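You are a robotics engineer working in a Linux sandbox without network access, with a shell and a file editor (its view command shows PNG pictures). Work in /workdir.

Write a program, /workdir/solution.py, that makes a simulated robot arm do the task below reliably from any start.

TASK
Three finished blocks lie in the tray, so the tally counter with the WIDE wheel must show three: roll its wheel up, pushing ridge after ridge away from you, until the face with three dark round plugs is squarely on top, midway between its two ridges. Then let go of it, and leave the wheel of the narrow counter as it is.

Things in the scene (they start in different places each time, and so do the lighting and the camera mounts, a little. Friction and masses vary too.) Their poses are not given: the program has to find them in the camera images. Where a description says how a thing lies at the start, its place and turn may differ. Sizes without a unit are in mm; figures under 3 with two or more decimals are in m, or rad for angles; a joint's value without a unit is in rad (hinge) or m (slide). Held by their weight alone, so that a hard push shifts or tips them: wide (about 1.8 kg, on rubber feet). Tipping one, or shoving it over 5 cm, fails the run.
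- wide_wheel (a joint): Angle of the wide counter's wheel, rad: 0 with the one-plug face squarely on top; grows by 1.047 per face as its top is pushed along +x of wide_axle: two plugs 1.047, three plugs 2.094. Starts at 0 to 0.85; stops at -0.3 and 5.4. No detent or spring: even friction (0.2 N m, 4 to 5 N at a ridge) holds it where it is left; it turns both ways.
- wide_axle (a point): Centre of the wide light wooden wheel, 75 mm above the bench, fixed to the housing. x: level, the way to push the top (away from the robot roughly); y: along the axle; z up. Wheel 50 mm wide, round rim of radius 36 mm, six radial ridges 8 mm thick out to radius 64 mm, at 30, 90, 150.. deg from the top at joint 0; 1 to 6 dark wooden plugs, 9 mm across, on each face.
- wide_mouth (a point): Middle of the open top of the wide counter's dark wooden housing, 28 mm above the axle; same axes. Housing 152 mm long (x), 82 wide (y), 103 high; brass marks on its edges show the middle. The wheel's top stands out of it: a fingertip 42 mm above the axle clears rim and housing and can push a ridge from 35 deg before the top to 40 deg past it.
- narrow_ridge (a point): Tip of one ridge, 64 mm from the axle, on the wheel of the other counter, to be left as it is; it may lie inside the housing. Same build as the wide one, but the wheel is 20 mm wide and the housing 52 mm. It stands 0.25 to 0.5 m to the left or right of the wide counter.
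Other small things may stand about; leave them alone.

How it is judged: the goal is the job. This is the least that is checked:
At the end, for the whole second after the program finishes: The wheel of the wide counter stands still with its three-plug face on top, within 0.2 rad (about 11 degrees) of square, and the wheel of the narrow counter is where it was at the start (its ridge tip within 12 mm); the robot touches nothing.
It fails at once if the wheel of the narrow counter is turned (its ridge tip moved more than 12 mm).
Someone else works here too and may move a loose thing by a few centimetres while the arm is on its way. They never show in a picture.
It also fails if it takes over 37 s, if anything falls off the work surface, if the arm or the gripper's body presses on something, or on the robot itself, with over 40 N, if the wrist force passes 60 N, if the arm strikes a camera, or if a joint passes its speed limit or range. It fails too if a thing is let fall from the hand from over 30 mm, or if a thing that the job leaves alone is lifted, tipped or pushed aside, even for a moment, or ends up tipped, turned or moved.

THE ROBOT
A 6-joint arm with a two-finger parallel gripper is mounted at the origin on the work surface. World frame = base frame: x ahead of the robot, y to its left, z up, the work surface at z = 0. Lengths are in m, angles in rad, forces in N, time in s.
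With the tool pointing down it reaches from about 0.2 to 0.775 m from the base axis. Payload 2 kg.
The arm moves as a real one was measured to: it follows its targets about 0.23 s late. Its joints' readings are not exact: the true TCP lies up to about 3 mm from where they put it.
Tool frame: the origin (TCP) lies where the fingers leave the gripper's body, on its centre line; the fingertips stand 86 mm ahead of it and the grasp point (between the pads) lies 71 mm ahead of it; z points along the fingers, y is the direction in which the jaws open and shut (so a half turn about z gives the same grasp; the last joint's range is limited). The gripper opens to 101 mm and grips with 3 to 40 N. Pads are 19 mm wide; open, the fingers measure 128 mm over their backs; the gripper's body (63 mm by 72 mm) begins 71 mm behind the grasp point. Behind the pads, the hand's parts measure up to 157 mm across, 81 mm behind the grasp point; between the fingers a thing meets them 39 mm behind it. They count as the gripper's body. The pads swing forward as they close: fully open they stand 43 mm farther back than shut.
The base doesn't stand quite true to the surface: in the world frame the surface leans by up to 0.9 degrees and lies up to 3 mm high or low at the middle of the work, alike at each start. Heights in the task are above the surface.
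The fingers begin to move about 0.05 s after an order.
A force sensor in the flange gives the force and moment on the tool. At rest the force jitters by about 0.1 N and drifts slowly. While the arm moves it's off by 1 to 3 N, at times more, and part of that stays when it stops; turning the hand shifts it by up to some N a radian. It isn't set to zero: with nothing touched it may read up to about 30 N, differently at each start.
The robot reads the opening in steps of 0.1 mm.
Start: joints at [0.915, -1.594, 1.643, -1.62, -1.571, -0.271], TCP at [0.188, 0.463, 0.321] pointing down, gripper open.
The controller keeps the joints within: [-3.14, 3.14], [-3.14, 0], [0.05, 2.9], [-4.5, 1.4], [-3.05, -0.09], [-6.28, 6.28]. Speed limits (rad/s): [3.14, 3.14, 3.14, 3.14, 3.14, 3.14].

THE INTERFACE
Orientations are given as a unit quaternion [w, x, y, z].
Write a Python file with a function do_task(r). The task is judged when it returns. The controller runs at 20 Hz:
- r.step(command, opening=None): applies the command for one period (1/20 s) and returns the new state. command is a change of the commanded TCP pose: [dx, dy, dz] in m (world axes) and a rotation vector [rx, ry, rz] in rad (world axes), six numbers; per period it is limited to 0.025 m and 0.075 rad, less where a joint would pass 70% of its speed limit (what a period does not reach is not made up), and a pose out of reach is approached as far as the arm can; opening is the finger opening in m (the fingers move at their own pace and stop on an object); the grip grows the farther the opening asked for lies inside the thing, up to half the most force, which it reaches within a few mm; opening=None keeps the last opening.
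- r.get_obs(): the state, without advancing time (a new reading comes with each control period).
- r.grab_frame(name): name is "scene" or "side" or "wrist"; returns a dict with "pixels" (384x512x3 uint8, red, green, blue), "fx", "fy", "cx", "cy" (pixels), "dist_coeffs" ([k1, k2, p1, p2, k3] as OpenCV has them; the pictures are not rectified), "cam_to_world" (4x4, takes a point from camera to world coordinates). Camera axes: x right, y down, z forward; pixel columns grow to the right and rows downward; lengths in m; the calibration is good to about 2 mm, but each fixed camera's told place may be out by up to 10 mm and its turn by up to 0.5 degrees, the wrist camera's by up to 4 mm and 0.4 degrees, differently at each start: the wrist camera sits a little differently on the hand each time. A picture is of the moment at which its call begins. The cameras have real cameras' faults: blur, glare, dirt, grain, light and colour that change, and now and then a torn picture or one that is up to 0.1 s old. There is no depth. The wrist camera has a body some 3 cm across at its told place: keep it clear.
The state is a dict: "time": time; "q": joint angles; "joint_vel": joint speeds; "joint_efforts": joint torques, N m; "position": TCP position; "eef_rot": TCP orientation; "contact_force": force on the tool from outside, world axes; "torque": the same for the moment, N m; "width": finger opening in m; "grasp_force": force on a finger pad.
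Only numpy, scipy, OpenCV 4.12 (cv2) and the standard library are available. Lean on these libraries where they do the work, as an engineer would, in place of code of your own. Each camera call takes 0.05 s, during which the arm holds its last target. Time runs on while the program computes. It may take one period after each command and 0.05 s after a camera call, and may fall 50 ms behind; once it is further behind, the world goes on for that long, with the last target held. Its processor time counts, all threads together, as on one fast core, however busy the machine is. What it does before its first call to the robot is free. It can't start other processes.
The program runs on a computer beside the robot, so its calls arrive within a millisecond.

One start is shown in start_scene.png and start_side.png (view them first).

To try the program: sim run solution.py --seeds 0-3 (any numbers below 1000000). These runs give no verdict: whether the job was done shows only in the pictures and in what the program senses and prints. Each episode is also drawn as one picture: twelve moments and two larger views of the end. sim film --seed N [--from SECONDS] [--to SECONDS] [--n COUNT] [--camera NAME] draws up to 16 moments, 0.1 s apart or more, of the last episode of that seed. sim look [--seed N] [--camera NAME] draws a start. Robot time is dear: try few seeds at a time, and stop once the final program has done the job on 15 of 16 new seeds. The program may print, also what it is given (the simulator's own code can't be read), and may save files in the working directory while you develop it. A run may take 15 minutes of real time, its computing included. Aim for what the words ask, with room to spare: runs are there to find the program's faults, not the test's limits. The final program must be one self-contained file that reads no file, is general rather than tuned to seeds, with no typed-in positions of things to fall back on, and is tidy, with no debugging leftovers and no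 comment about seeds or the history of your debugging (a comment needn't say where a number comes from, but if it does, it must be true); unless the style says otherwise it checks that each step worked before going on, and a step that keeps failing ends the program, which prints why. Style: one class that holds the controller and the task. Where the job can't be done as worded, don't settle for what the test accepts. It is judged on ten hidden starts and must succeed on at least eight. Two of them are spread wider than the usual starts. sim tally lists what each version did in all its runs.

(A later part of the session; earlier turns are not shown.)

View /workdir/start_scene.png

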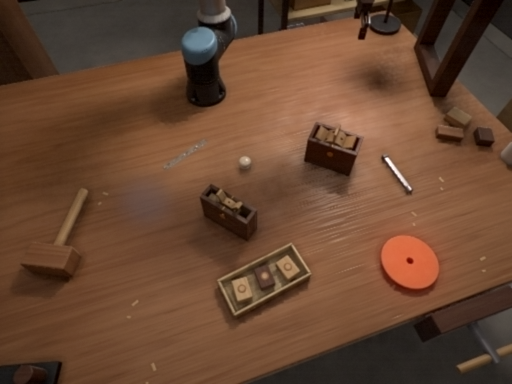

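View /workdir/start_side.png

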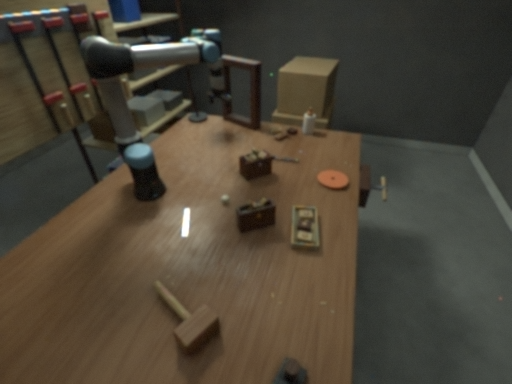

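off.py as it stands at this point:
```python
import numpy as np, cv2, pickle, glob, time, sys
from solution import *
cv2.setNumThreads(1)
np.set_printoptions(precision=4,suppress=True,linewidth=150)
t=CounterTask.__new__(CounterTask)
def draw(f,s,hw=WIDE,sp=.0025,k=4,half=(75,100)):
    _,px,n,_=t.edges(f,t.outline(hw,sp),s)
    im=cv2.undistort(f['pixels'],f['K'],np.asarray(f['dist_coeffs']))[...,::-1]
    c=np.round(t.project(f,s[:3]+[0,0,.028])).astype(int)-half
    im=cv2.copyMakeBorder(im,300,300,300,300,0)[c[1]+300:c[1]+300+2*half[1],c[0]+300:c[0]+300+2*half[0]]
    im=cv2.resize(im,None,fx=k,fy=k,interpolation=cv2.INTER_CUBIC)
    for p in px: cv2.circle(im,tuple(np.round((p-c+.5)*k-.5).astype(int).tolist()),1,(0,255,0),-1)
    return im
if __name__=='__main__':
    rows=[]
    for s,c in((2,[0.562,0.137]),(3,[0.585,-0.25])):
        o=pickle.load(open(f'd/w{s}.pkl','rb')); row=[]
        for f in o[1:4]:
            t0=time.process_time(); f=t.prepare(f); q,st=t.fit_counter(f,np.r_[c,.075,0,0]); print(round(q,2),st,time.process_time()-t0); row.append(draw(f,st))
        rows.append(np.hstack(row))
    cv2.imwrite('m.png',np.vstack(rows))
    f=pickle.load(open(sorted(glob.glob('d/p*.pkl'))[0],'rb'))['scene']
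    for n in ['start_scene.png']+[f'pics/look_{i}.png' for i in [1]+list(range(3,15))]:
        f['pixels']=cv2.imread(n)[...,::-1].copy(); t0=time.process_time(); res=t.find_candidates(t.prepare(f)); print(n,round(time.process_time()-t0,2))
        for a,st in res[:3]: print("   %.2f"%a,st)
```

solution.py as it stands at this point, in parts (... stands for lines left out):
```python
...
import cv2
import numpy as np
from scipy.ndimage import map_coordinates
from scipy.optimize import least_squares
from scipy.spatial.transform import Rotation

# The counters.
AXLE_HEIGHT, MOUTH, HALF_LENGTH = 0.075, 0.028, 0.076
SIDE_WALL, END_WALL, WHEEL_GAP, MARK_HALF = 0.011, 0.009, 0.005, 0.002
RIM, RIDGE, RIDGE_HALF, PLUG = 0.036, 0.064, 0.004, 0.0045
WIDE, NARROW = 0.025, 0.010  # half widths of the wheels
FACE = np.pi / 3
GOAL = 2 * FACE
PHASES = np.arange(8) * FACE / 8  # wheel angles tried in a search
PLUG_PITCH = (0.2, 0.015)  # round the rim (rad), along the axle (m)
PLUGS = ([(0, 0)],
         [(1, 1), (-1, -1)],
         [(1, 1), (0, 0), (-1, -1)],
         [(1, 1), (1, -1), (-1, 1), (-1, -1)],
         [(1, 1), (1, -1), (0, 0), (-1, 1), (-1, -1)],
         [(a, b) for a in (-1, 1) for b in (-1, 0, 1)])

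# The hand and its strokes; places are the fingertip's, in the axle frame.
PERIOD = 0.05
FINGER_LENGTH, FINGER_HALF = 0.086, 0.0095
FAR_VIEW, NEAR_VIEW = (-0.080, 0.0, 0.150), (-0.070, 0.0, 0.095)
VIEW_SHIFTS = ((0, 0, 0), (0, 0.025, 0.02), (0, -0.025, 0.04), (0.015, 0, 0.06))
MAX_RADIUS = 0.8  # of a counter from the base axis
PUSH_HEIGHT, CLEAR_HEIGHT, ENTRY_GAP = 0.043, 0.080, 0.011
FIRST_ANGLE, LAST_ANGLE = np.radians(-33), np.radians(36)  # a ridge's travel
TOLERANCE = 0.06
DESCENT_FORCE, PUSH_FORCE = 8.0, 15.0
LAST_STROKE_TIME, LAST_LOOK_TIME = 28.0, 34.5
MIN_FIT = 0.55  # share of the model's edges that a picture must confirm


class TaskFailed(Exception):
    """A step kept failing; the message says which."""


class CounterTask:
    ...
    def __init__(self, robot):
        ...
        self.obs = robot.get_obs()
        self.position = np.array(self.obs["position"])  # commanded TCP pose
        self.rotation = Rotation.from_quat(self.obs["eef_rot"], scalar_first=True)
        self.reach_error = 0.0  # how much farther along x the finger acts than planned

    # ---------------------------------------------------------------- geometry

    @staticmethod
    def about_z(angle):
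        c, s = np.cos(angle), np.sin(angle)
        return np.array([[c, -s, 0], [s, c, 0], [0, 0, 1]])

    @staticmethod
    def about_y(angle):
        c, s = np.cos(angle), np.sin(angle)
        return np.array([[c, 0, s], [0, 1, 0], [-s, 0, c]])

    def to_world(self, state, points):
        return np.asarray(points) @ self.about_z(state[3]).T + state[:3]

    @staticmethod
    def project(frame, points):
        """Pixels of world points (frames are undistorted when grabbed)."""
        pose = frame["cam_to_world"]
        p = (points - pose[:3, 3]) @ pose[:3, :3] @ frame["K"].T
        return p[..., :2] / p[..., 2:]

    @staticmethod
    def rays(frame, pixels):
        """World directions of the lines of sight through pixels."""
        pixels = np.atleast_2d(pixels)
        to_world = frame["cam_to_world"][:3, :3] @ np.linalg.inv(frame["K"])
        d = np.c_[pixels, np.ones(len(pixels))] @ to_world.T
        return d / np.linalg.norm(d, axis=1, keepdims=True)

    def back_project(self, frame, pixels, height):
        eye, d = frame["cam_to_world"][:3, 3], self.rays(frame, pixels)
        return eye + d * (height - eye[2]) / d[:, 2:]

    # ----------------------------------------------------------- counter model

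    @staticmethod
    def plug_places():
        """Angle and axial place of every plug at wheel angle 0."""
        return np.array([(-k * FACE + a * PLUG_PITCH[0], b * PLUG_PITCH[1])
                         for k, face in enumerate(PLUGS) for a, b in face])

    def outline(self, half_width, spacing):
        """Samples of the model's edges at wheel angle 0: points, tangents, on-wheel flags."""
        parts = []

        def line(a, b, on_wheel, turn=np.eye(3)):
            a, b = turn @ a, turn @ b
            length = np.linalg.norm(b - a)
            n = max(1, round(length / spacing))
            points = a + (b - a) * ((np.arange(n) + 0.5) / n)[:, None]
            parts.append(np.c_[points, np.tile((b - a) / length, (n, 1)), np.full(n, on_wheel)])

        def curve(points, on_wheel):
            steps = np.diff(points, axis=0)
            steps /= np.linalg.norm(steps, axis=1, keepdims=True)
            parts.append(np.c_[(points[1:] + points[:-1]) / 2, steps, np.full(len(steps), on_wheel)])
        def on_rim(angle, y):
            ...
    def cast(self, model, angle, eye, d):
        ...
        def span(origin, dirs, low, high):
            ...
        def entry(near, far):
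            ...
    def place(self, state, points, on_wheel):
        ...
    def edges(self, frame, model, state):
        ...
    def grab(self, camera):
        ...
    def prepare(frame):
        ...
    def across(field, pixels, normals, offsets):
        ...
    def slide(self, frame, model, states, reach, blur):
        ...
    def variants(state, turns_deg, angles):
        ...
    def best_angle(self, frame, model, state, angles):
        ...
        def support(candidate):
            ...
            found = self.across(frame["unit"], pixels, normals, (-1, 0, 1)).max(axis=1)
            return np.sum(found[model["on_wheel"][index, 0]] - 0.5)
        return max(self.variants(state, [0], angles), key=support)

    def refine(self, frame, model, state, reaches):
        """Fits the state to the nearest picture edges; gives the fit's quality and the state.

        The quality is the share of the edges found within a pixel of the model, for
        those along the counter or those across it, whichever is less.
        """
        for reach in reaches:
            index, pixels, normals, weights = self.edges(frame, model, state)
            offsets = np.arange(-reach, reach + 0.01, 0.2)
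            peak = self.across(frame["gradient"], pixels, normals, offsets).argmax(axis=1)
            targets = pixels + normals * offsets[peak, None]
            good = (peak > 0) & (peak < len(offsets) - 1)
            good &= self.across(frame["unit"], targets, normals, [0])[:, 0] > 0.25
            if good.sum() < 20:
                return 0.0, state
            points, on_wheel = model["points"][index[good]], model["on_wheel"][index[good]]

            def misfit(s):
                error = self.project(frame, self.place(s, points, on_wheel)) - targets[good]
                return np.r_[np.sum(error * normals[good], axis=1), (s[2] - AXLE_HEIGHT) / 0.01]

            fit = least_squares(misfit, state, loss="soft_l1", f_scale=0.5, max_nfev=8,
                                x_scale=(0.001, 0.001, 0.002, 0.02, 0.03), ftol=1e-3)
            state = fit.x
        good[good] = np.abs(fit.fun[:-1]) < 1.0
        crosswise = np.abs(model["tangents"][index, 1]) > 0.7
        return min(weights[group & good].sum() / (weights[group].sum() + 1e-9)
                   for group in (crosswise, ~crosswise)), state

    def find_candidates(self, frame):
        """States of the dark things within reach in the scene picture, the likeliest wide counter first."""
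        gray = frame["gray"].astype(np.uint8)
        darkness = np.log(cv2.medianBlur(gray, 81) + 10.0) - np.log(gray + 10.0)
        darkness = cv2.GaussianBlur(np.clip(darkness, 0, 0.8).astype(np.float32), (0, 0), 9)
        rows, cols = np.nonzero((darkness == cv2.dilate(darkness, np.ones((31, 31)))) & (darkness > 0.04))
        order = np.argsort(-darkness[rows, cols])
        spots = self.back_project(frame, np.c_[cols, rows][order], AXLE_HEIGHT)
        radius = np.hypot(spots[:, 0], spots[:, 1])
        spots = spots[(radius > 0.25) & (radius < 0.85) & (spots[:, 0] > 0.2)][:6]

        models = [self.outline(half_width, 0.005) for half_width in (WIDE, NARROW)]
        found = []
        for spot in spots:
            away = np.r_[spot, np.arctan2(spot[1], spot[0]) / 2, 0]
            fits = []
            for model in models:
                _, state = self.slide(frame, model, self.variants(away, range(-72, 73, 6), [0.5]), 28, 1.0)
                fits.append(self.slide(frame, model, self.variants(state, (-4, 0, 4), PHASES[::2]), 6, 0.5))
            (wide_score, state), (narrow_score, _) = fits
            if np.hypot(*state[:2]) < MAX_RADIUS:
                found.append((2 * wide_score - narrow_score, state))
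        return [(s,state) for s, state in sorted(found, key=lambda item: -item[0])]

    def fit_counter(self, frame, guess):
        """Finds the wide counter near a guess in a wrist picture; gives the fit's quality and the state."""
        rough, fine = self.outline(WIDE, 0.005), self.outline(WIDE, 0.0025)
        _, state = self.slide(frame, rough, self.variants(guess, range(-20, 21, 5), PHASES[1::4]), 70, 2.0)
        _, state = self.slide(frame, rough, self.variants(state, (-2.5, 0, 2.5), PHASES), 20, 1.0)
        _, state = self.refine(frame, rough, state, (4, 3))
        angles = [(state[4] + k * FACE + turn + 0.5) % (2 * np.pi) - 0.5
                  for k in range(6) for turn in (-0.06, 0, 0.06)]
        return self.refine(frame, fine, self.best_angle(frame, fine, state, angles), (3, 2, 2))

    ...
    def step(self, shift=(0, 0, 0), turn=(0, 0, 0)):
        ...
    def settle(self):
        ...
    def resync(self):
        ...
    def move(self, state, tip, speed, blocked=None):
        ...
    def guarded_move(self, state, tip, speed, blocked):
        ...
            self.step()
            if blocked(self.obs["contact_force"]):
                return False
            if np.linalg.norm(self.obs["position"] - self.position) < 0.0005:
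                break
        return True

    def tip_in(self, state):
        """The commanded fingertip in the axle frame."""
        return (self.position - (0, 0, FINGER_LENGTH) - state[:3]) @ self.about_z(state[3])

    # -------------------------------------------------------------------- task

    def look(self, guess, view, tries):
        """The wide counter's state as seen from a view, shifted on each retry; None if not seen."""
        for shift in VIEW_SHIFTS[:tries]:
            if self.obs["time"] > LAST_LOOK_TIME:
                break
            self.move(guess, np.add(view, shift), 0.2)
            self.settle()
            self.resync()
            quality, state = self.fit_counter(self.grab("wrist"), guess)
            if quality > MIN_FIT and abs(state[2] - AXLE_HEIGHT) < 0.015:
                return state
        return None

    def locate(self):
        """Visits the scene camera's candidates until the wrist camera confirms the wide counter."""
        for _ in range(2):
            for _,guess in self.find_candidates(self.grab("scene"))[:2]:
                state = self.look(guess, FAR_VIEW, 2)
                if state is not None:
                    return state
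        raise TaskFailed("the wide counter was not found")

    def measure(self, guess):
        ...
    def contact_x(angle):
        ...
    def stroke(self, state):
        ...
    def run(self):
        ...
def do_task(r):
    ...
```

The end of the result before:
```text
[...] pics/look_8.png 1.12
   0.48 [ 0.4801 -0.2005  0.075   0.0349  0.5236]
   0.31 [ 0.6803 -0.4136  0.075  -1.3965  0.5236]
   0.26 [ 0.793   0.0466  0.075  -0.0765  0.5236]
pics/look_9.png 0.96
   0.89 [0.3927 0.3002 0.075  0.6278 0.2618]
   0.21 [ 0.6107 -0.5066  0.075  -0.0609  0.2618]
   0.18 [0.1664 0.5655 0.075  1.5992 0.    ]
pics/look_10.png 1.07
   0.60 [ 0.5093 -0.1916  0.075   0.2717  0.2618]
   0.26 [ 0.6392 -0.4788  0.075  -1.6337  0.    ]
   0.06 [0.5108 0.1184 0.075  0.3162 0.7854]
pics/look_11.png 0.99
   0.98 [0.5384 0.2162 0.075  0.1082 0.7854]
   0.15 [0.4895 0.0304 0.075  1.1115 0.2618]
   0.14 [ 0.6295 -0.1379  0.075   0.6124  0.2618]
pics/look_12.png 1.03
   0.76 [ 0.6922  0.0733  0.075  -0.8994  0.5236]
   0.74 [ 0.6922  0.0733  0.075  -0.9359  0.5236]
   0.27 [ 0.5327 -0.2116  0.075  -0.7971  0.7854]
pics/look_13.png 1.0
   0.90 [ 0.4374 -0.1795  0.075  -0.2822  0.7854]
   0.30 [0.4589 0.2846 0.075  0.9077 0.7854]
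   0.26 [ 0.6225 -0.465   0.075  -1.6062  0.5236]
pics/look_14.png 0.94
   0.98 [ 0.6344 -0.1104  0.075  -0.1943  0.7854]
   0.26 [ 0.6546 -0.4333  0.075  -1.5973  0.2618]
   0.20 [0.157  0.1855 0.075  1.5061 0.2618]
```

```bash
cd /workdir; python3 - <<'E'
s=open('solution.py').read()
a='''        return [(s,state) for s, state in sorted(found, key=lambda item: -item[0])]
'''
b='''        states = [state for _, state in sorted(found, key=lambda item: -item[0])]
        return [state for k, state in enumerate(states)
                if all(np.linalg.norm(state[:2] - better[:2]) > 0.06 for better in states[:k])]
'''
assert a in s
s=s.replace(a,b).replace("for _,guess in","for guess in")
open('solution.py','w').write(s)
E
cat > devtail.py <<'E'

import pickle, time as _t
np.set_printoptions(precision=4,suppress=True,linewidth=150)
class Dev(CounterTask):
    log=[]
    def find_candidates(s,f):
        c=super().find_candidates(f); print('cand t=%.1f'%s.obs['time'],c[0]); s.log.append(('scene',{k:f[k] for k in KEYS},c)); return c
    def fit_counter(s,f,g):
        q,st=super().fit_counter(f,g); print('look t=%.1f q=%.2f'%(s.obs['time'],q),st,'reach %.4f'%s.reach_error); s.log.append(('wrist',{k:f[k] for k in KEYS},g,q,st)); return q,st
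    def guarded_move(s,st,tip,sp,bl):
        F=[];f0=np.array(s.obs['contact_force'])
        def b(f): F.append((f-f0)@s.about_z(st[3])); return bl(f)
        ok=super().guarded_move(st,tip,sp,b); F=np.array(F)
        print('   guard',np.array(tip),ok,'min',F.min(0).round(1),'max',F.max(0).round(1)); return ok
KEYS=['pixels','fx','fy','cx','cy','dist_coeffs','cam_to_world']
def do_task(r):
    d=Dev(r); d.log=[]
    try: d.run()
    except TaskFailed as e: print('Stopped',e)
    finally: pickle.dump(d.log,open('d/run_%d.pkl'%(_t.time()*1e4),'wb'))
E
cat > show.py <<'E'
from off import *
n=int(sys.argv[1]); rows=[]
for p in sorted(glob.glob('d/run_*.pkl'))[-n:]:
    L=[e for e in pickle.load(open(p,'rb')) if e[0]=='wrist']
    ims=[draw(t.prepare(e[1]),e[4],k=2,half=(70,105)) for e in L][:7]
    for im,e in zip(ims,L): cv2.putText(im,'%.2f q%.2f x%.3f'%(e[4][4],e[3],e[4][0]),(4,14),0,.5,(255,255,255),1)
    rows.append(ims)
m=max(map(len,rows)); cv2.imwrite('m.png',np.vstack([np.hstack(r+[r[0]*0]*(m-len(r))) for r in rows]))
E
cat solution.py devtail.py > dev.py; sim run dev.py --seeds 2-3; python3 show.py 2
```

View /workdir/m.png

```text
seed 2: ran (19.14 s, 1.74 s of it while the program computed)
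  peaks (forces smoothed over 0.04 s; joint_speed as a share of its limit): {'wrist_N': 9.6, 'joint_speed': 0.19}
  printed:
    cand t=0.0 [ 0.5544  0.1423  0.075  -0.0149  0.5236]
    look t=3.8 q=0.78 [ 0.5554  0.129   0.0757 -0.0533  0.5579] reach 0.0000
    look t=5.1 q=0.82 [ 0.5558  0.1299  0.0764 -0.0533  0.5522] reach 0.0000
       guard [-0.0233  0.      0.043 ] True min [-1.5 -0.4 -0.5] max [0.5 1.5 0.9]
       guard [0.0168 0.     0.043 ] True min [-6.3 -0.3 -3.3] max [0.6 1.4 3.3]
    look t=11.2 q=0.78 [ 0.5558  0.1299  0.0764 -0.0524  1.1161] reach 0.0000
       guard [-0.05   0.     0.043] True min [-1.  -0.9 -0.5] max [0.3 0.9 1.5]
       guard [0.0129 0.     0.043 ] True min [-9.5 -0.7 -3.2] max [0.1 1.1 8.1]
    look t=17.6 q=0.80 [ 0.5558  0.13    0.0764 -0.0521  2.0867] reach -0.0022
    Three plugs on top, -0.008 rad from square.
seed 3: ran (21.22 s, 1.77 s of it while the program computed)
  peaks (forces smoothed over 0.04 s; joint_speed as a share of its limit): {'wrist_N': 8.5, 'joint_speed': 0.25}
  printed:
    cand t=0.0 [ 0.5795 -0.2525  0.075   0.1755  0.    ]
    look t=5.6 q=0.74 [ 0.5748 -0.2542  0.0758  0.1978  0.0961] reach 0.0000
    look t=6.8 q=0.79 [ 0.5752 -0.2541  0.077   0.1977  0.0967] reach 0.0000
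       guard [-0.0506  0.      0.043 ] True min [-0.3 -0.8 -0.5] max [0.9 1.3 0.5]
       guard [0.0168 0.     0.043 ] True min [-7.2 -0.7 -3.7] max [0.4 1.5 6.1]
    look t=13.3 q=0.74 [ 0.5752 -0.2541  0.0771  0.1974  1.1477] reach 0.0000
       guard [-0.0502  0.      0.043 ] True min [-0.9 -0.3 -0.2] max [0.9 1.3 1.3]
       guard [0.011 0.    0.043] True min [-8.4 -0.5 -3.3] max [0.3 1.7 6.9]
    look t=19.7 q=0.74 [ 0.5751 -0.2541  0.0767  0.1969  2.093 ] reach -0.0003
    Three plugs on top, -0.001 rad from square.
seed 2 drawn, picture: /workdir/pics/film_6_2.png
seed 3 drawn, picture: /workdir/pics/film_6_3.png
2 run
```

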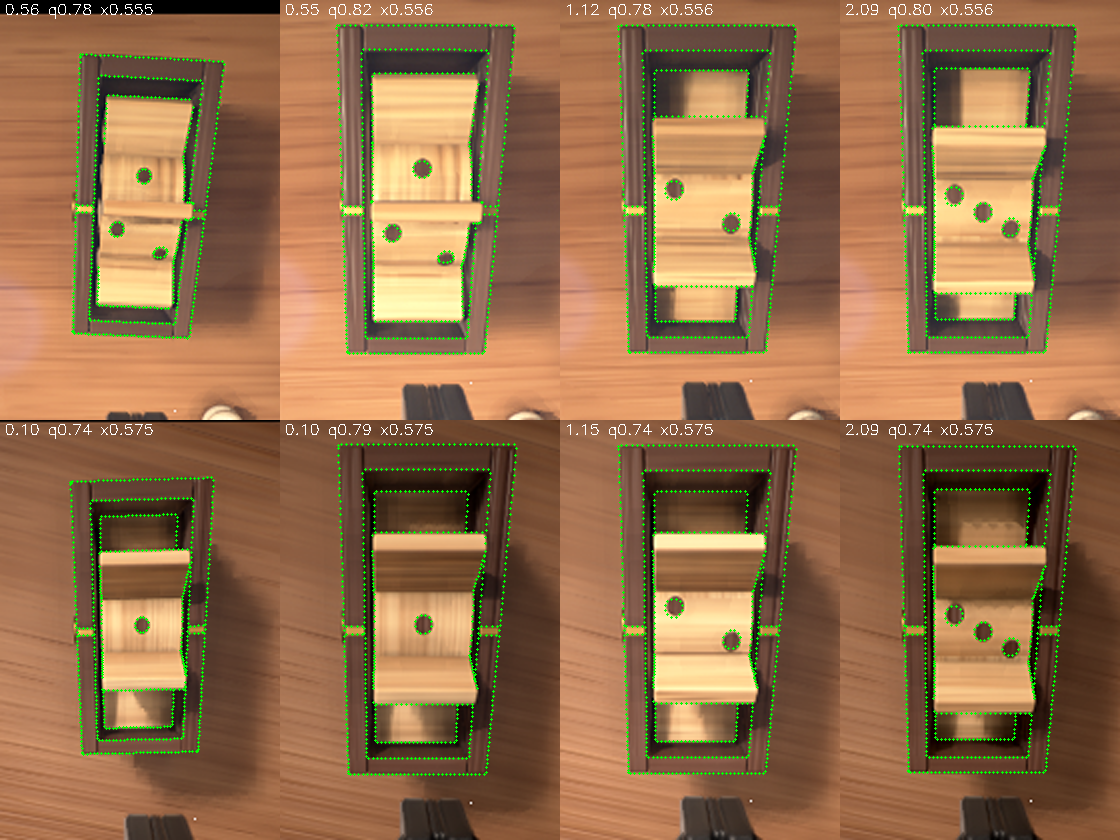

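```bash
cd /workdir; cat > ed.py <<'E'
s=open('solution.py').read()
def rep(a,b):
    global s
    assert s.count(a)==1,a
    s=s.replace(a,b)
rep("PUSH_HEIGHT, CLEAR_HEIGHT, ENTRY_GAP = 0.043, 0.080, 0.011\n",
"PUSH_RADIUS, RIM_CLEAR_HEIGHT, RIDGE_CLEAR_HEIGHT, ENTRY_GAP = 0.050, 0.043, 0.080, 0.011\n")
rep("28.0, 34.5","28.0, 34.0")
rep("GOAL = 2 * FACE\n","GOAL = 2 * FACE\nLIKELY_START = 0.425  # middle of the wheel's starting range\n")
rep("found.append((2 * wide_score - narrow_score, state))","found.append((2 * wide_score - narrow_score, np.r_[state[:4], LIKELY_START]))")
a=s.index("    def move("); b=s.index("    def tip_in(")
s=s[:a]+'''    def move(self, state, tips, speed, blocked=None):
        """Moves the fingertip through places in the axle frame, pointing down, camera ahead.

        With `blocked`, a test of the force, the move is watched until the lagging
        arm has arrived too; it stops and gives False as soon as the test holds.
        """
        path = np.vstack([self.position, self.to_world(state, tips) + (0, 0, FINGER_LENGTH)])
        along = np.r_[0, np.cumsum(np.linalg.norm(np.diff(path, axis=0), axis=1))]
        turn = (Rotation.from_euler("xz", (np.pi, state[3])) * self.rotation.inv()).as_rotvec()
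        duration = 0.2 + max(along[-1] / speed, np.linalg.norm(turn) / TURN_SPEED)
        time = np.linspace(0, 1, int(np.ceil(duration / PERIOD)) + 1)
        done = np.r_[time * time * (3 - 2 * time), np.ones(LAG_PERIODS if blocked else 0)]
        places = np.column_stack([np.interp(done * along[-1], along, axis) for axis in path.T])
        for shift, part in zip(np.diff(places, axis=0), np.diff(done)):
            self.step(shift, turn * part)
            if blocked and blocked(self.obs["contact_force"]):
                self.step(np.clip(self.obs["position"] - self.position, -0.014, 0.014))
                return False
        return True

'''+s[b:]
rep("PERIOD = 0.05\n","PERIOD, LAG_PERIODS, TURN_SPEED = 0.05, 8, 0.85\n")
rep('''        """The wide counter's state as seen from a view, shifted on each retry; None if not seen."""
''','''        """The wide counter's state as seen from a view, shifted on each retry; None if not seen.

        A wheel angle far from the guessed one is believed only when a second view agrees.
        """
        angles = [guess[4]]
''')
rep('''< 0.015:
                return state
''','''< 0.015:
                if np.abs(state[4] - np.array(angles)).min() < FACE / 2:
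                    return state
                angles.append(state[4])
''')
a=s.index("    @staticmethod\n    def contact_x("); b=s.index("    def run(")
s=s[:a]+'''    @staticmethod
    def contact(angle):
        """The fingertip's place while it pushes a ridge that stands at an angle from the top.

        It rises and sinks with the ridge, so that the two hardly rub. Before the top the
        ridge's tip bears on the finger's side, past it the finger's edge on the ridge.
        """
        c, s = np.cos(angle), np.sin(angle)
        if angle < 0:
            x, z = RIDGE * s - RIDGE_HALF * c, RIDGE * c + RIDGE_HALF * s - (RIDGE - PUSH_RADIUS)
        else:
            z = max(PUSH_RADIUS * c, RIM_CLEAR_HEIGHT)
            x = (z * s - RIDGE_HALF) / c
        return np.array([x - FINGER_HALF, 0, z])

    def stroke(self, state):
        """Pushes one ridge toward the goal and looks again; gives the new state.

        An overshoot is taken back by the mirror image of the same stroke.
        """
        way = np.sign(GOAL - state[4])
        start = (way * state[4] + FACE / 2 - FIRST_ANGLE) % FACE + FIRST_ANGLE
        end = min(start + abs(GOAL - state[4]), LAST_ANGLE)
        arc = np.array([self.contact(angle) for angle in np.linspace(start, end, 15)])
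        arc = arc * (way, 1, 1) - (self.reach_error, 0, 0)
        entry = arc[0] - (way * ENTRY_GAP, 0, 0)

        self.move(state, (entry[0], 0, RIDGE_CLEAR_HEIGHT), 0.15)
        rest = self.settle()
        pushed = False
        if self.move(state, entry, 0.05, lambda force: force[2] - rest[2] > DESCENT_FORCE):
            pushed = self.move(state, arc, 0.055, lambda force: np.linalg.norm(force - rest) > PUSH_FORCE)
            self.move(state, self.tip_in(state) + (-way * 0.008, 0, 0.002), 0.08)
        if not pushed:
            print("The finger met too much force; looking again.")
        self.move(state, (self.tip_in(state)[0], 0, NEAR_VIEW[2]), 0.12)

        planned = np.r_[state[:4], state[4] + way * (end - start)]
        after = self.measure(planned)
        miss = after[4] - planned[4]
        if pushed and way > 0 and abs(miss) < 0.2 and np.linalg.norm(after[:2] - state[:2]) < 0.004:
            self.reach_error += self.contact(end + miss)[0] - self.contact(end)[0]
        return after

'''+s[b:]
open('solution.py','w').write(s)
s=open('devtail.py').read()
rep("def guarded_move(s,st,tip,sp,bl):\n","def move(s,st,tip,sp,bl=None):\n        if bl is None: return super().move(st,tip,sp)\n")
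rep("super().guarded_move","super().move"); rep("np.array(tip),ok","np.atleast_2d(tip)[-1],ok")
open('devtail.py','w').write(s)
E
python3 ed.py; cat solution.py devtail.py > dev.py; sim run dev.py --seeds 5-8; python3 show.py 4
```

View /workdir/m.png

```text
seed 5: ran (19.75 s, 1.8 s of it while the program computed)
  peaks (forces smoothed over 0.04 s; joint_speed as a share of its limit): {'wrist_N': 7.59, 'joint_speed': 0.31}
  printed:
    cand t=0.0 [ 0.4198 -0.1521  0.075  -0.0493  0.425 ]
    look t=4.8 q=0.88 [ 0.4247 -0.1496  0.0722 -0.121   0.8422] reach 0.0000
    look t=6.1 q=0.76 [ 0.4248 -0.1496  0.0724 -0.1221  0.8317] reach 0.0000
       guard [-0.0095  0.      0.0476] True min [-0.4 -0.8 -0.3] max [1.5 0.5 1.1]
       guard [0.0168 0.     0.043 ] True min [-6.  -0.2 -2. ] max [0.5 0.9 2.2]
    look t=12.0 q=0.91 [ 0.4245 -0.1496  0.0722 -0.1212  1.2264] reach 0.0000
       guard [-0.0508  0.      0.0449] True min [-0.7 -1.  -0.7] max [0.7 0.6 0.7]
       guard [0.006  0.     0.0433] True min [-6.6 -1.1 -0.3] max [-0.2  1.1  7.3]
    look t=18.2 q=0.73 [ 0.4246 -0.1497  0.0721 -0.1219  2.0824] reach 0.0049
    Three plugs on top, -0.012 rad from square.
seed 6: ran (19.87 s, 1.82 s of it while the program computed)
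  peaks (forces smoothed over 0.04 s; joint_speed as a share of its limit): {'wrist_N': 10.67, 'joint_speed': 0.16}
  printed:
    cand t=0.0 [ 0.6709  0.1377  0.075  -0.3118  0.425 ]
    look t=4.2 q=0.72 [ 0.6676  0.1268  0.079  -0.3162  0.1071] reach 0.0000
    look t=5.4 q=0.79 [ 0.6682  0.1274  0.0805 -0.3148  0.1009] reach 0.0000
       guard [-0.0504  0.      0.0427] True min [-0.2 -0.2 -0.1] max [1.3 1.2 1.6]
       guard [0.0168 0.     0.043 ] True min [-7.5 -1.3 -2.1] max [0.1 1.1 6.9]
    look t=11.9 q=0.76 [ 0.668   0.1274  0.0801 -0.3155  1.1254] reach 0.0000
       guard [-0.0501  0.      0.042 ] True min [-0.3 -1.2 -0.4] max [1.1 0.1 1. ]
       guard [0.0125 0.     0.0433] True min [-8.3 -2.4 -0.1] max [0.3 1.8 7.5]
    look t=18.3 q=0.73 [ 0.6681  0.1274  0.0803 -0.3155  2.1032] reach -0.0016
    Three plugs on top, +0.009 rad from square.
seed 7: ran (20.37 s, 1.82 s of it while the program computed)
  peaks (forces smoothed over 0.04 s; joint_speed as a share of its limit): {'wrist_N': 8.57, 'joint_speed': 0.3}
  printed:
    cand t=0.0 [ 0.4598 -0.1896  0.075   0.0343  0.425 ]
    look t=5.1 q=0.74 [ 0.4675 -0.1987  0.0747 -0.0386  0.3886] reach 0.0000
    look t=6.4 q=0.77 [ 0.4677 -0.1987  0.0756 -0.0381  0.399 ] reach 0.0000
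       guard [-0.0324  0.      0.049 ] True min [-0.1 -0.6 -0.6] max [1.9 0.9 0.9]
       guard [0.0168 0.     0.043 ] True min [-6.  -0.6 -1.8] max [0.1 2.  6.2]
    look t=12.4 q=0.73 [ 0.4677 -0.1988  0.0748 -0.0376  1.142 ] reach 0.0000
       guard [-0.0501  0.      0.0425] True min [-0.9 -0.5 -1.4] max [0.4 1.1 1. ]
       guard [0.0115 0.     0.0433] True min [-7.5  0.  -0.7] max [0.3 2.3 6.2]
    look t=18.8 q=0.78 [ 0.4678 -0.1988  0.0748 -0.0378  2.1049] reach -0.0006
    Three plugs on top, +0.011 rad from square.
seed 8: ran (18.17 s, 1.77 s of it while the program computed)
  peaks (forces smoothed over 0.04 s; joint_speed as a share of its limit): {'wrist_N': 9.11, 'joint_speed': 0.19}
  printed:
    cand t=0.0 [0.3529 0.3025 0.075  0.6481 0.425 ]
    look t=2.8 q=0.73 [0.3335 0.3068 0.0767 0.6437 0.3983] reach 0.0000
    look t=4.1 q=0.79 [0.3337 0.3072 0.0764 0.6427 0.4012] reach 0.0000
       guard [-0.0323  0.      0.049 ] True min [-1.3 -0.5 -0.6] max [0.8 1.3 1.1]
       guard [0.0168 0.     0.043 ] True min [-6.3 -0.2 -1.4] max [0.2 1.9 7.1]
    look t=10.2 q=0.68 [0.3337 0.3072 0.0763 0.6422 1.1127] reach 0.0000
       guard [-0.05    0.      0.0416] True min [-0.9 -1.6 -0.7] max [0.5 0.3 1.2]
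       guard [0.0133 0.     0.0433] True min [-6.9 -0.5 -0.9] max [0.7 3.1 6.8]
    look t=16.6 q=0.71 [0.3337 0.3072 0.0763 0.6423 2.1074] reach -0.0024
    Three plugs on top, +0.013 rad from square.
seed 5 drawn, picture: /workdir/pics/film_10_5.png
seed 6 drawn, picture: /workdir/pics/film_10_6.png
seed 7 drawn, picture: /workdir/pics/film_10_7.png
seed 8 drawn, picture: /workdir/pics/film_10_8.png
4 run
```

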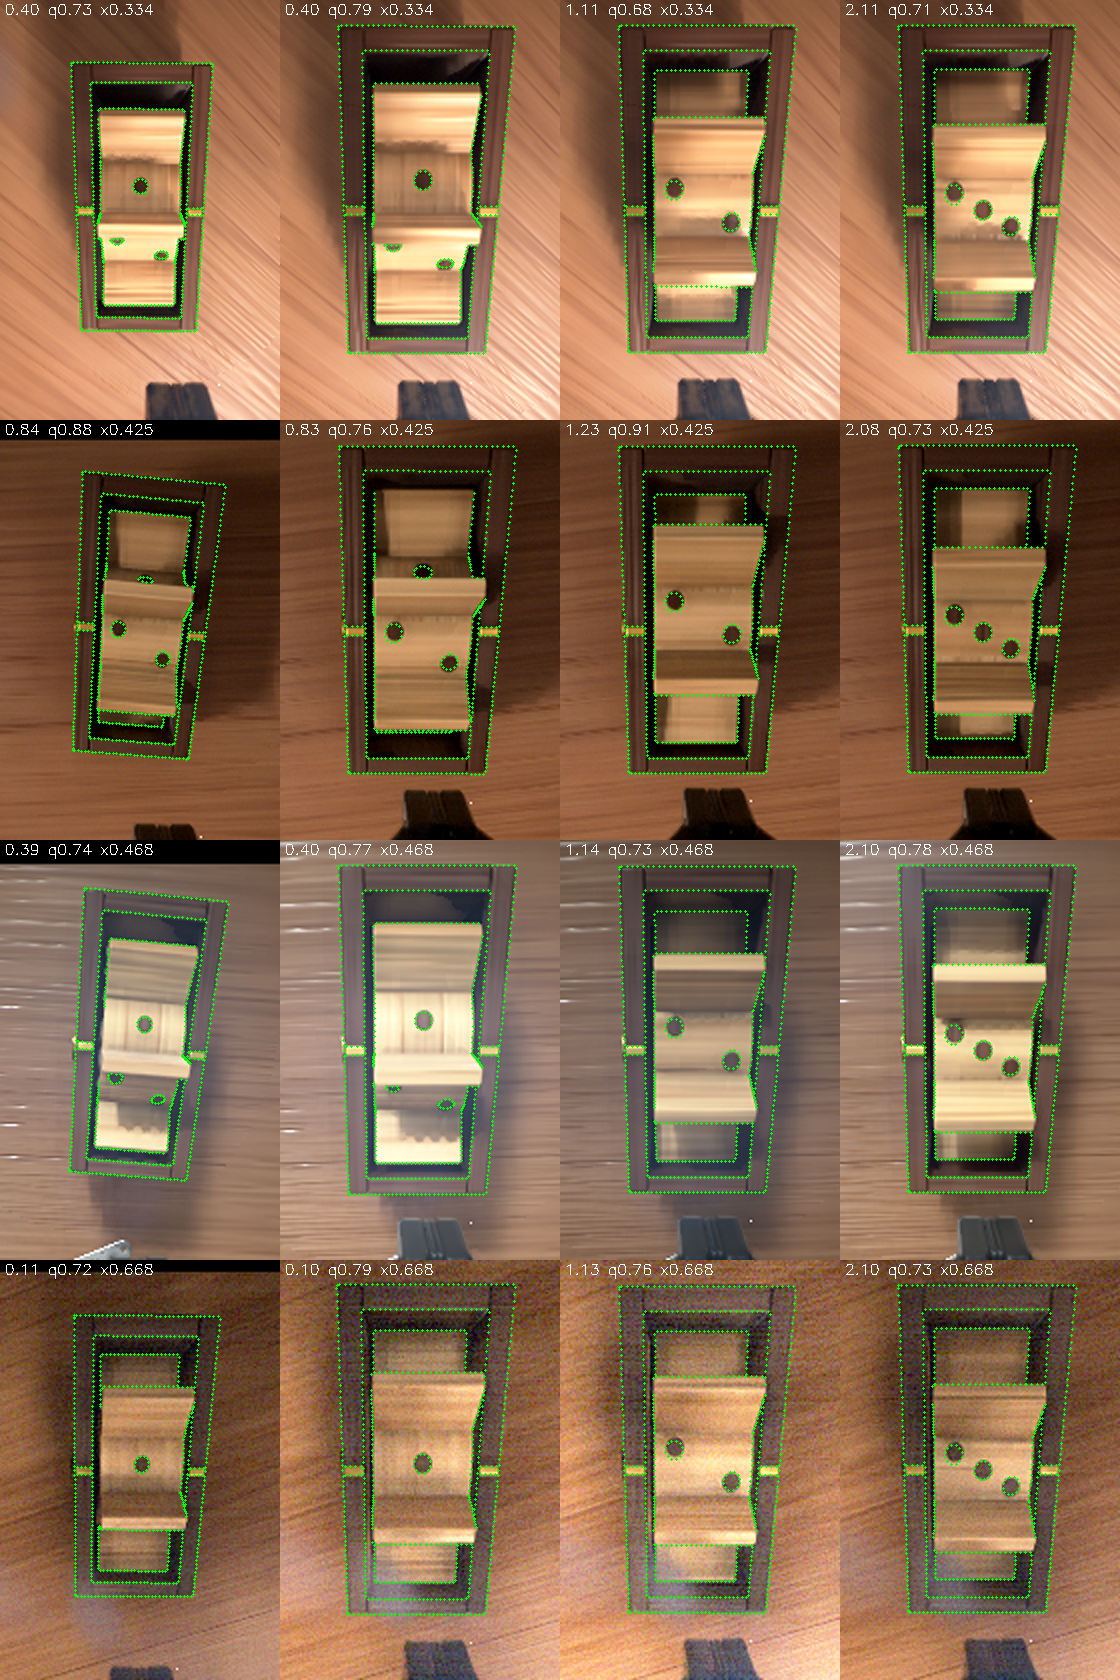

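```bash
cd /workdir; cat > stress.py <<'E'
from off import *
rng=np.random.default_rng(0)
L=[e for p in sorted(glob.glob('d/run_*.pkl')) for e in pickle.load(open(p,'rb')) if e[0]=='wrist']
def deg(px,mode):
    x=px.astype(np.float32)
    if mode=='blur': x=cv2.GaussianBlur(x,(0,0),1.8)
    if mode=='dark': x=x*.35+rng.normal(0,3,x.shape)
    if mode=='noise': x=x+rng.normal(0,14,x.shape)
    if mode=='glare':
        v,u=np.mgrid[:384,:512]; a=.85*np.exp(-((u-rng.uniform(230,320))**2+(v-rng.uniform(40,170))**2)/2/70**2)[...,None]; x=x*(1-a)+255*a
    if mode=='tear': k=rng.integers(30,170); x[k:]=np.roll(x[k:],rng.integers(4,15),1)
    return np.clip(x,0,255).astype(np.uint8)
for mode in ['moved','blur','dark','noise','glare','tear','nowhere']:
    out=[]
    for e in L:
        f=dict(e[1]); f['pixels']=deg(f['pixels'],mode); g=e[4].copy()
        a=rng.uniform(0,7); d=.045 if mode=='moved' else .2 if mode=='nowhere' else .01
        g[:2]+=d*np.array([np.cos(a),np.sin(a)]); g[3]+=rng.uniform(-.25,.25)
        q,s=t.fit_counter(t.prepare(f),g); out.append((q,np.linalg.norm(s[:3]-e[4][:3]),abs(s[4]-e[4][4])))
    o=np.array(out); good=(o[:,1]<.004)&(o[:,2]<.05)
    print(mode,'good',good.sum(),'/',len(o),'q good',np.sort(o[good,0])[:5].round(2),'bad',o[~good][np.argsort(-o[~good,0])][:5].round(3).tolist())
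E
OPENBLAS_NUM_THREADS=1 python3 stress.py
```

View /workdir/pics/film_10_8.png

```text
moved good 19 / 24 q good [0.68 0.71 0.72 0.73 0.73] bad [[0.493, 0.009, 0.243], [0.485, 0.085, 0.4], [0.457, 0.003, 0.072], [0.448, 0.009, 0.161], [0.331, 0.004, 0.074]]
blur good 24 / 24 q good [0.53 0.55 0.57 0.58 0.58] bad []
dark good 24 / 24 q good [0.69 0.7  0.72 0.72 0.73] bad []
noise good 24 / 24 q good [0.63 0.64 0.69 0.7  0.71] bad []
glare good 24 / 24 q good [0.64 0.66 0.67 0.68 0.68] bad []
tear good 15 / 24 q good [0.54 0.57 0.62 0.65 0.67] bad [[0.729, 0.007, 0.001], [0.702, 0.014, 0.006], [0.677, 0.006, 0.002], [0.645, 0.01, 0.001], [0.584, 0.014, 0.001]]
nowhere good 0 / 24 q good [] bad [[0.416, 0.15, 8.939], [0.343, 0.217, 0.629], [0.28, 0.071, 1.562], [0.232, 0.143, 0.64], [0.203, 0.093, 0.109]]
```

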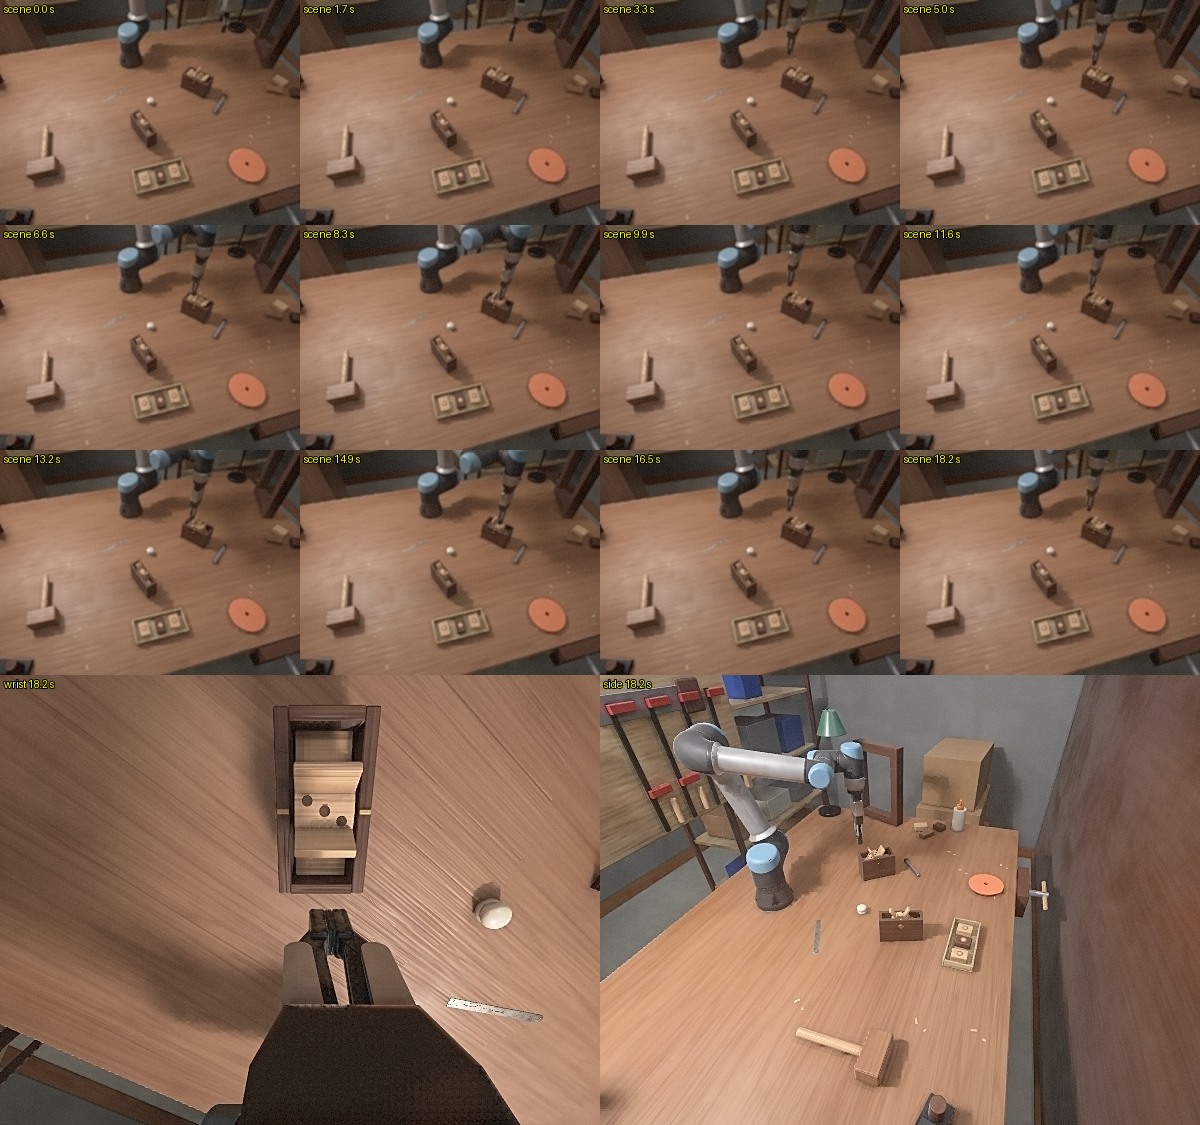

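```bash
cd /workdir; cat > ed.py <<'E'
s=open('solution.py').read()
def rep(a,b):
    global s
    assert s.count(a)==1,a
    s=s.replace(a,b)
rep('''        _, state = self.slide(frame, rough, self.variants(guess, range(-20, 21, 5), PHASES[1::4]), 70, 2.0)
''','''        state = guess
        for reach in (70, 50):  # twice, as the outline changes with the place
            _, state = self.slide(frame, rough, self.variants(state, range(-20, 21, 5), PHASES[1::4]), reach, 2.0)
''')
rep("DESCENT_FORCE, PUSH_FORCE = 8.0, 15.0","DESCENT_FORCE, PUSH_FORCE = 8.0, 17.0")
rep("MIN_FIT = 0.55","MIN_FIT = 0.53")
open('solution.py','w').write(s)
E
python3 ed.py; OPENBLAS_NUM_THREADS=1 python3 stress.py
cat solution.py devtail.py > fault.py; cat >> fault.py <<'E'
_D=Dev
class Dev(_D):
    n=0
    def find_candidates(s,f):
        c=super().find_candidates(f)
        o=min(c[1:],key=lambda k:abs(k[1]-(-0.21)) + abs(k[0]-.53)); print('injected',o)
        return [o,c[0]]
    def stroke(s,st):
        s.n+=1
        if s.n==2: e=s.reach_error; s.reach_error-=.009; a=super().stroke(st); s.reach_error=e; return a
        return super().stroke(st)
E
sim run fault.py --seeds 11; python3 show.py 1
```

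View /workdir/m.png

```text
moved good 22 / 24 q good [0.69 0.71 0.73 0.73 0.73] bad [[0.485, 0.085, 0.399], [0.331, 0.004, 0.074]]
blur good 24 / 24 q good [0.53 0.55 0.57 0.58 0.58] bad []
dark good 24 / 24 q good [0.69 0.7  0.72 0.73 0.73] bad []
noise good 24 / 24 q good [0.63 0.64 0.68 0.7  0.73] bad []
glare good 24 / 24 q good [0.64 0.66 0.67 0.68 0.68] bad []
tear good 16 / 24 q good [0.32 0.55 0.57 0.62 0.66] bad [[0.706, 0.007, 0.001], [0.697, 0.014, 0.006], [0.677, 0.006, 0.002], [0.645, 0.01, 0.001], [0.58, 0.01, 0.0]]
nowhere good 1 / 24 q good [0.8] bad [[0.411, 0.11, 1.381], [0.371, 0.141, 0.584], [0.304, 0.065, 0.098], [0.296, 0.217, 0.623], [0.286, 0.143, 0.283]]
seed 11: ran (31.27 s, 2.92 s of it while the program computed)
  peaks (forces smoothed over 0.04 s; joint_speed as a share of its limit): {'wrist_N': 11.26, 'joint_speed': 0.26}
  printed:
    cand t=0.0 [ 0.6583  0.0878  0.075  -0.8544  0.425 ]
    injected [ 0.509  -0.2022  0.075  -0.7594  0.425 ]
    look t=4.8 q=0.21 [ 0.5413 -0.1605  0.0752 -0.8042  0.6055] reach 0.0000
    look t=5.9 q=0.50 [ 0.5228 -0.1772  0.0737 -0.8075  0.4164] reach 0.0000
    look t=8.4 q=0.84 [ 0.6626  0.0908  0.0771 -0.8872  0.5215] reach 0.0000
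    look t=9.7 q=0.82 [ 0.6632  0.0912  0.0778 -0.8866  0.5235] reach 0.0000
       guard [-0.0245  0.      0.05  ] True min [-0.8 -0.3 -0.8] max [0.7 1.4 0.4]
       guard [0.0168 0.     0.043 ] True min [-6.2 -1.8 -1.8] max [0.4 2.4 6.5]
    look t=15.8 q=0.71 [ 0.6632  0.0914  0.0773 -0.8868  1.0895] reach 0.0000
       guard [-0.041   0.      0.0409] True min [-0.1 -0.8 -0.2] max [1.4 1.  1.2]
       guard [0.0236 0.     0.0433] True min [-8.8 -2.1 -4. ] max [0.1 2.5 8.8]
    look t=22.4 q=0.68 [ 0.6633  0.0914  0.0774 -0.8871  1.2143] reach -0.0127
    look t=23.6 q=0.62 [ 0.6623  0.091   0.0765 -0.8881  2.2579] reach -0.0127
       guard [0.0109 0.     0.0468] True min [-1.5 -0.3 -0.3] max [-0.2  1.5  1.6]
       guard [-0.0072  0.      0.0433] True min [ 0.  -0.1 -0.2] max [5.  1.  2.2]
    look t=29.6 q=0.75 [ 0.6632  0.0915  0.0774 -0.8878  2.1138] reach -0.0037
    Three plugs on top, +0.019 rad from square.
seed 11 drawn, picture: /workdir/pics/film_11_11.png
1 run
```

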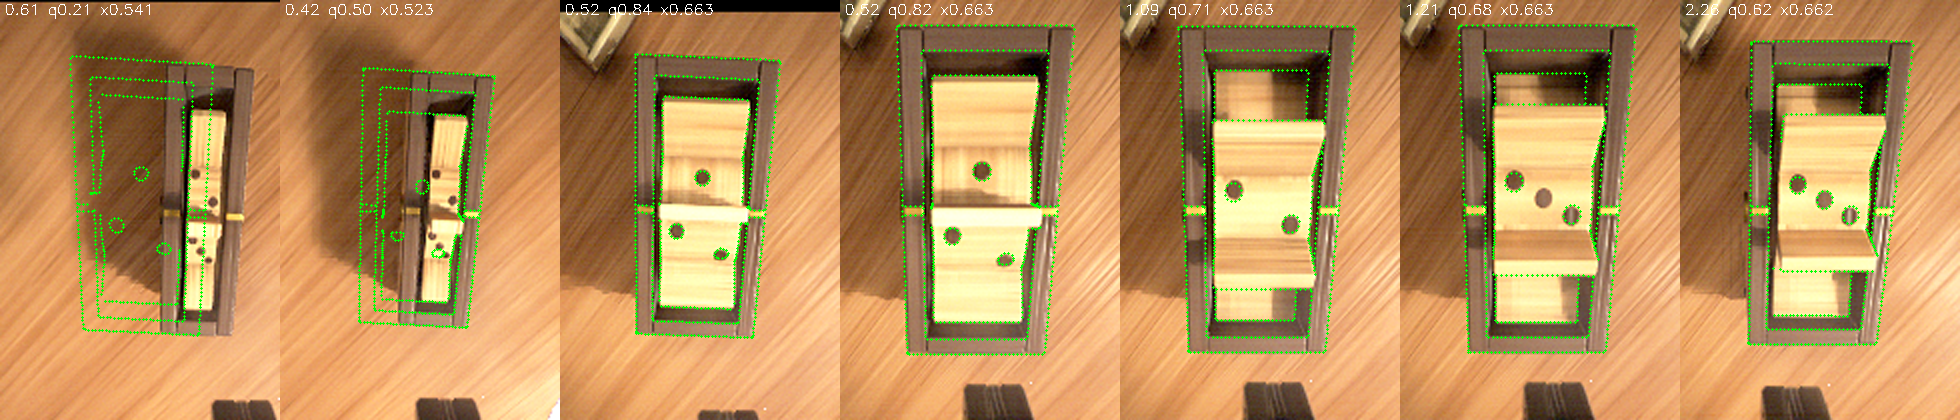

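```bash
cd /workdir; cat > dbg.py <<'E'
from off import *
L=[e for e in pickle.load(open(sorted(glob.glob('d/run_*.pkl'))[-1],'rb')) if e[0]=='wrist']
e=L[5]; f=t.prepare(e[1]); fine=t.outline(WIDE,.0025); np_=len(fine['points'])-21*12
ob=t.best_angle
def ba(frame,model,state,angles):
    print('pre',state)
    for a in angles:
        i,px,n,_=t.edges(frame,model,np.r_[state[:4],a]); fd=t.across(frame['unit'],px,n,(-1,0,1)).max(1)-.5
        w=model['on_wheel'][i,0]; p=i>=np_
        print('%.2f'%a,'wheel',(w&~p).sum(),fd[w&~p].sum().round(1),'plug',p.sum(),fd[p].sum().round(1))
    return ob(frame,model,state,angles)
t.best_angle=ba
print(t.fit_counter(f,e[2]))
E
python3 dbg.py
```

```text
pre [ 0.6633  0.0913  0.0774 -0.8886  0.3156]
0.26 wheel 149 48.2 plug 22 -4.0
0.32 wheel 151 49.2 plug 24 -11.1
0.38 wheel 136 27.4 plug 28 -15.1
1.30 wheel 151 48.1 plug 34 -1.4
1.36 wheel 156 48.1 plug 44 -11.6
1.42 wheel 138 28.3 plug 52 -23.6
2.35 wheel 153 47.2 plug 56 -5.5
2.41 wheel 152 49.5 plug 60 -22.9
2.47 wheel 140 26.1 plug 68 -34.4
3.40 wheel 154 46.6 plug 68 -15.9
3.46 wheel 155 47.5 plug 80 -28.9
3.52 wheel 139 25.6 plug 92 -43.2
4.44 wheel 153 46.2 plug 90 -20.0
4.50 wheel 151 49.0 plug 96 -40.0
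4.56 wheel 141 23.5 plug 108 -54.0
5.49 wheel 148 48.7 plug 72 -10.8
5.55 wheel 152 47.5 plug 80 -12.9
5.61 wheel 133 29.5 plug 84 -25.9
(np.float64(0.6791054328954511), array([ 0.6633,  0.0914,  0.0774, -0.8871,  1.2143]))
```

```bash
cd /workdir; cat > ed.py <<'E'
s=open('solution.py').read()
def rep(a,b):
    global s
    assert s.count(a)==1,a
    s=s.replace(a,b)
rep('''        angles = [(state[4] + k * FACE + turn + 0.5) % (2 * np.pi) - 0.5
                  for k in range(6) for turn in (-0.06, 0, 0.06)]
        return self.refine(frame, fine, self.best_angle(frame, fine, state, angles), (3, 2, 2))
''','''        state = self.best_angle(frame, fine, state, np.arange(*WHEEL_STOPS, FACE / 20))
        return self.refine(frame, fine, state, (3, 2, 2))
''')
rep("GOAL = 2 * FACE\n","GOAL = 2 * FACE\nWHEEL_STOPS = (-0.3, 5.4)\n")
rep('''        The quality is the share of the edges found within a pixel of the model, for
        those along the counter or those across it, whichever is less.
''','''        The quality is the share of the edges found within a pixel of the model, for the
        worst of three groups: those across the counter, on its left and on its right.
        So neither a fit that has slipped lengthwise nor the narrow counter passes.
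''')
rep('''        return min(weights[group & good].sum() / (weights[group].sum() + 1e-9)
                   for group in (crosswise, ~crosswise)), state
''','''        left = model["points"][index, 1] > 0
        return min(weights[group & good].sum() / (weights[group].sum() + 1e-9)
                   for group in (crosswise, ~crosswise & left, ~crosswise & ~left)), state
''')
open('solution.py','w').write(s)
E
python3 ed.py
cat > chk.py <<'E'
from off import *
for p in sorted(glob.glob('d/run_*.pkl')):
    o=[]
    for e in pickle.load(open(p,'rb')):
        if e[0]=='wrist':
            t0=time.process_time(); q,s=t.fit_counter(t.prepare(e[1]),e[2]); o.append('q%.2f a%.2f(%.2f)'%(q,s[4],e[4][4]))
    print(*o,'%.2fs'%(time.process_time()-t0))
E
export OPENBLAS_NUM_THREADS=1; python3 chk.py; sed -i "s/if e\[0\]=='wrist'\]/if e[0]=='wrist' and e[3]>.55 and abs(e[4][4]-1.2143)>.001]/" stress.py; python3 stress.py
```

```text
q0.73 a0.56(0.56) q0.74 a0.55(0.55) q0.72 a1.12(1.12) q0.71 a2.09(2.09) 0.49s
q0.64 a0.10(0.10) q0.65 a0.10(0.10) q0.64 a1.15(1.15) q0.60 a2.09(2.09) 0.47s
q0.74 a0.40(0.40) q0.79 a0.40(0.40) q0.68 a1.11(1.11) q0.71 a2.11(2.11) 0.46s
q0.81 a0.84(0.84) q0.83 a0.83(0.83) q0.78 a1.23(1.23) q0.73 a2.08(2.08) 0.49s
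q0.74 a0.39(0.39) q0.77 a0.40(0.40) q0.73 a1.14(1.14) q0.77 a2.10(2.10) 0.49s
q0.73 a0.11(0.11) q0.75 a0.10(0.10) q0.75 a1.13(1.13) q0.73 a2.10(2.10) 0.46s
q0.21 a0.60(0.61) q0.14 a0.42(0.42) q0.78 a0.52(0.52) q0.72 a0.53(0.52) q0.65 a1.09(1.09) q0.63 a2.26(1.21) q0.61 a2.26(2.26) q0.71 a2.11(2.11) 0.51s
moved good 27 / 29 q good [0.6  0.61 0.64 0.65 0.69] bad [[0.437, 0.003, 0.953], [0.374, 0.085, 0.131]]
blur good 29 / 29 q good [0.42 0.44 0.44 0.45 0.47] bad []
dark good 29 / 29 q good [0.58 0.62 0.64 0.64 0.64] bad []
noise good 29 / 29 q good [0.53 0.58 0.61 0.64 0.66] bad []
glare good 29 / 29 q good [0.54 0.54 0.58 0.59 0.59] bad []
tear good 17 / 29 q good [0.4  0.41 0.43 0.46 0.47] bad [[0.752, 0.012, 0.002], [0.62, 0.008, 0.001], [0.61, 0.008, 0.0], [0.592, 0.005, 0.002], [0.578, 0.015, 0.0]]
nowhere good 1 / 29 q good [0.79] bad [[0.372, 0.045, 0.908], [0.353, 0.155, 2.403], [0.23, 0.151, 0.852], [0.204, 0.072, 0.599], [0.184, 0.048, 0.708]]
```

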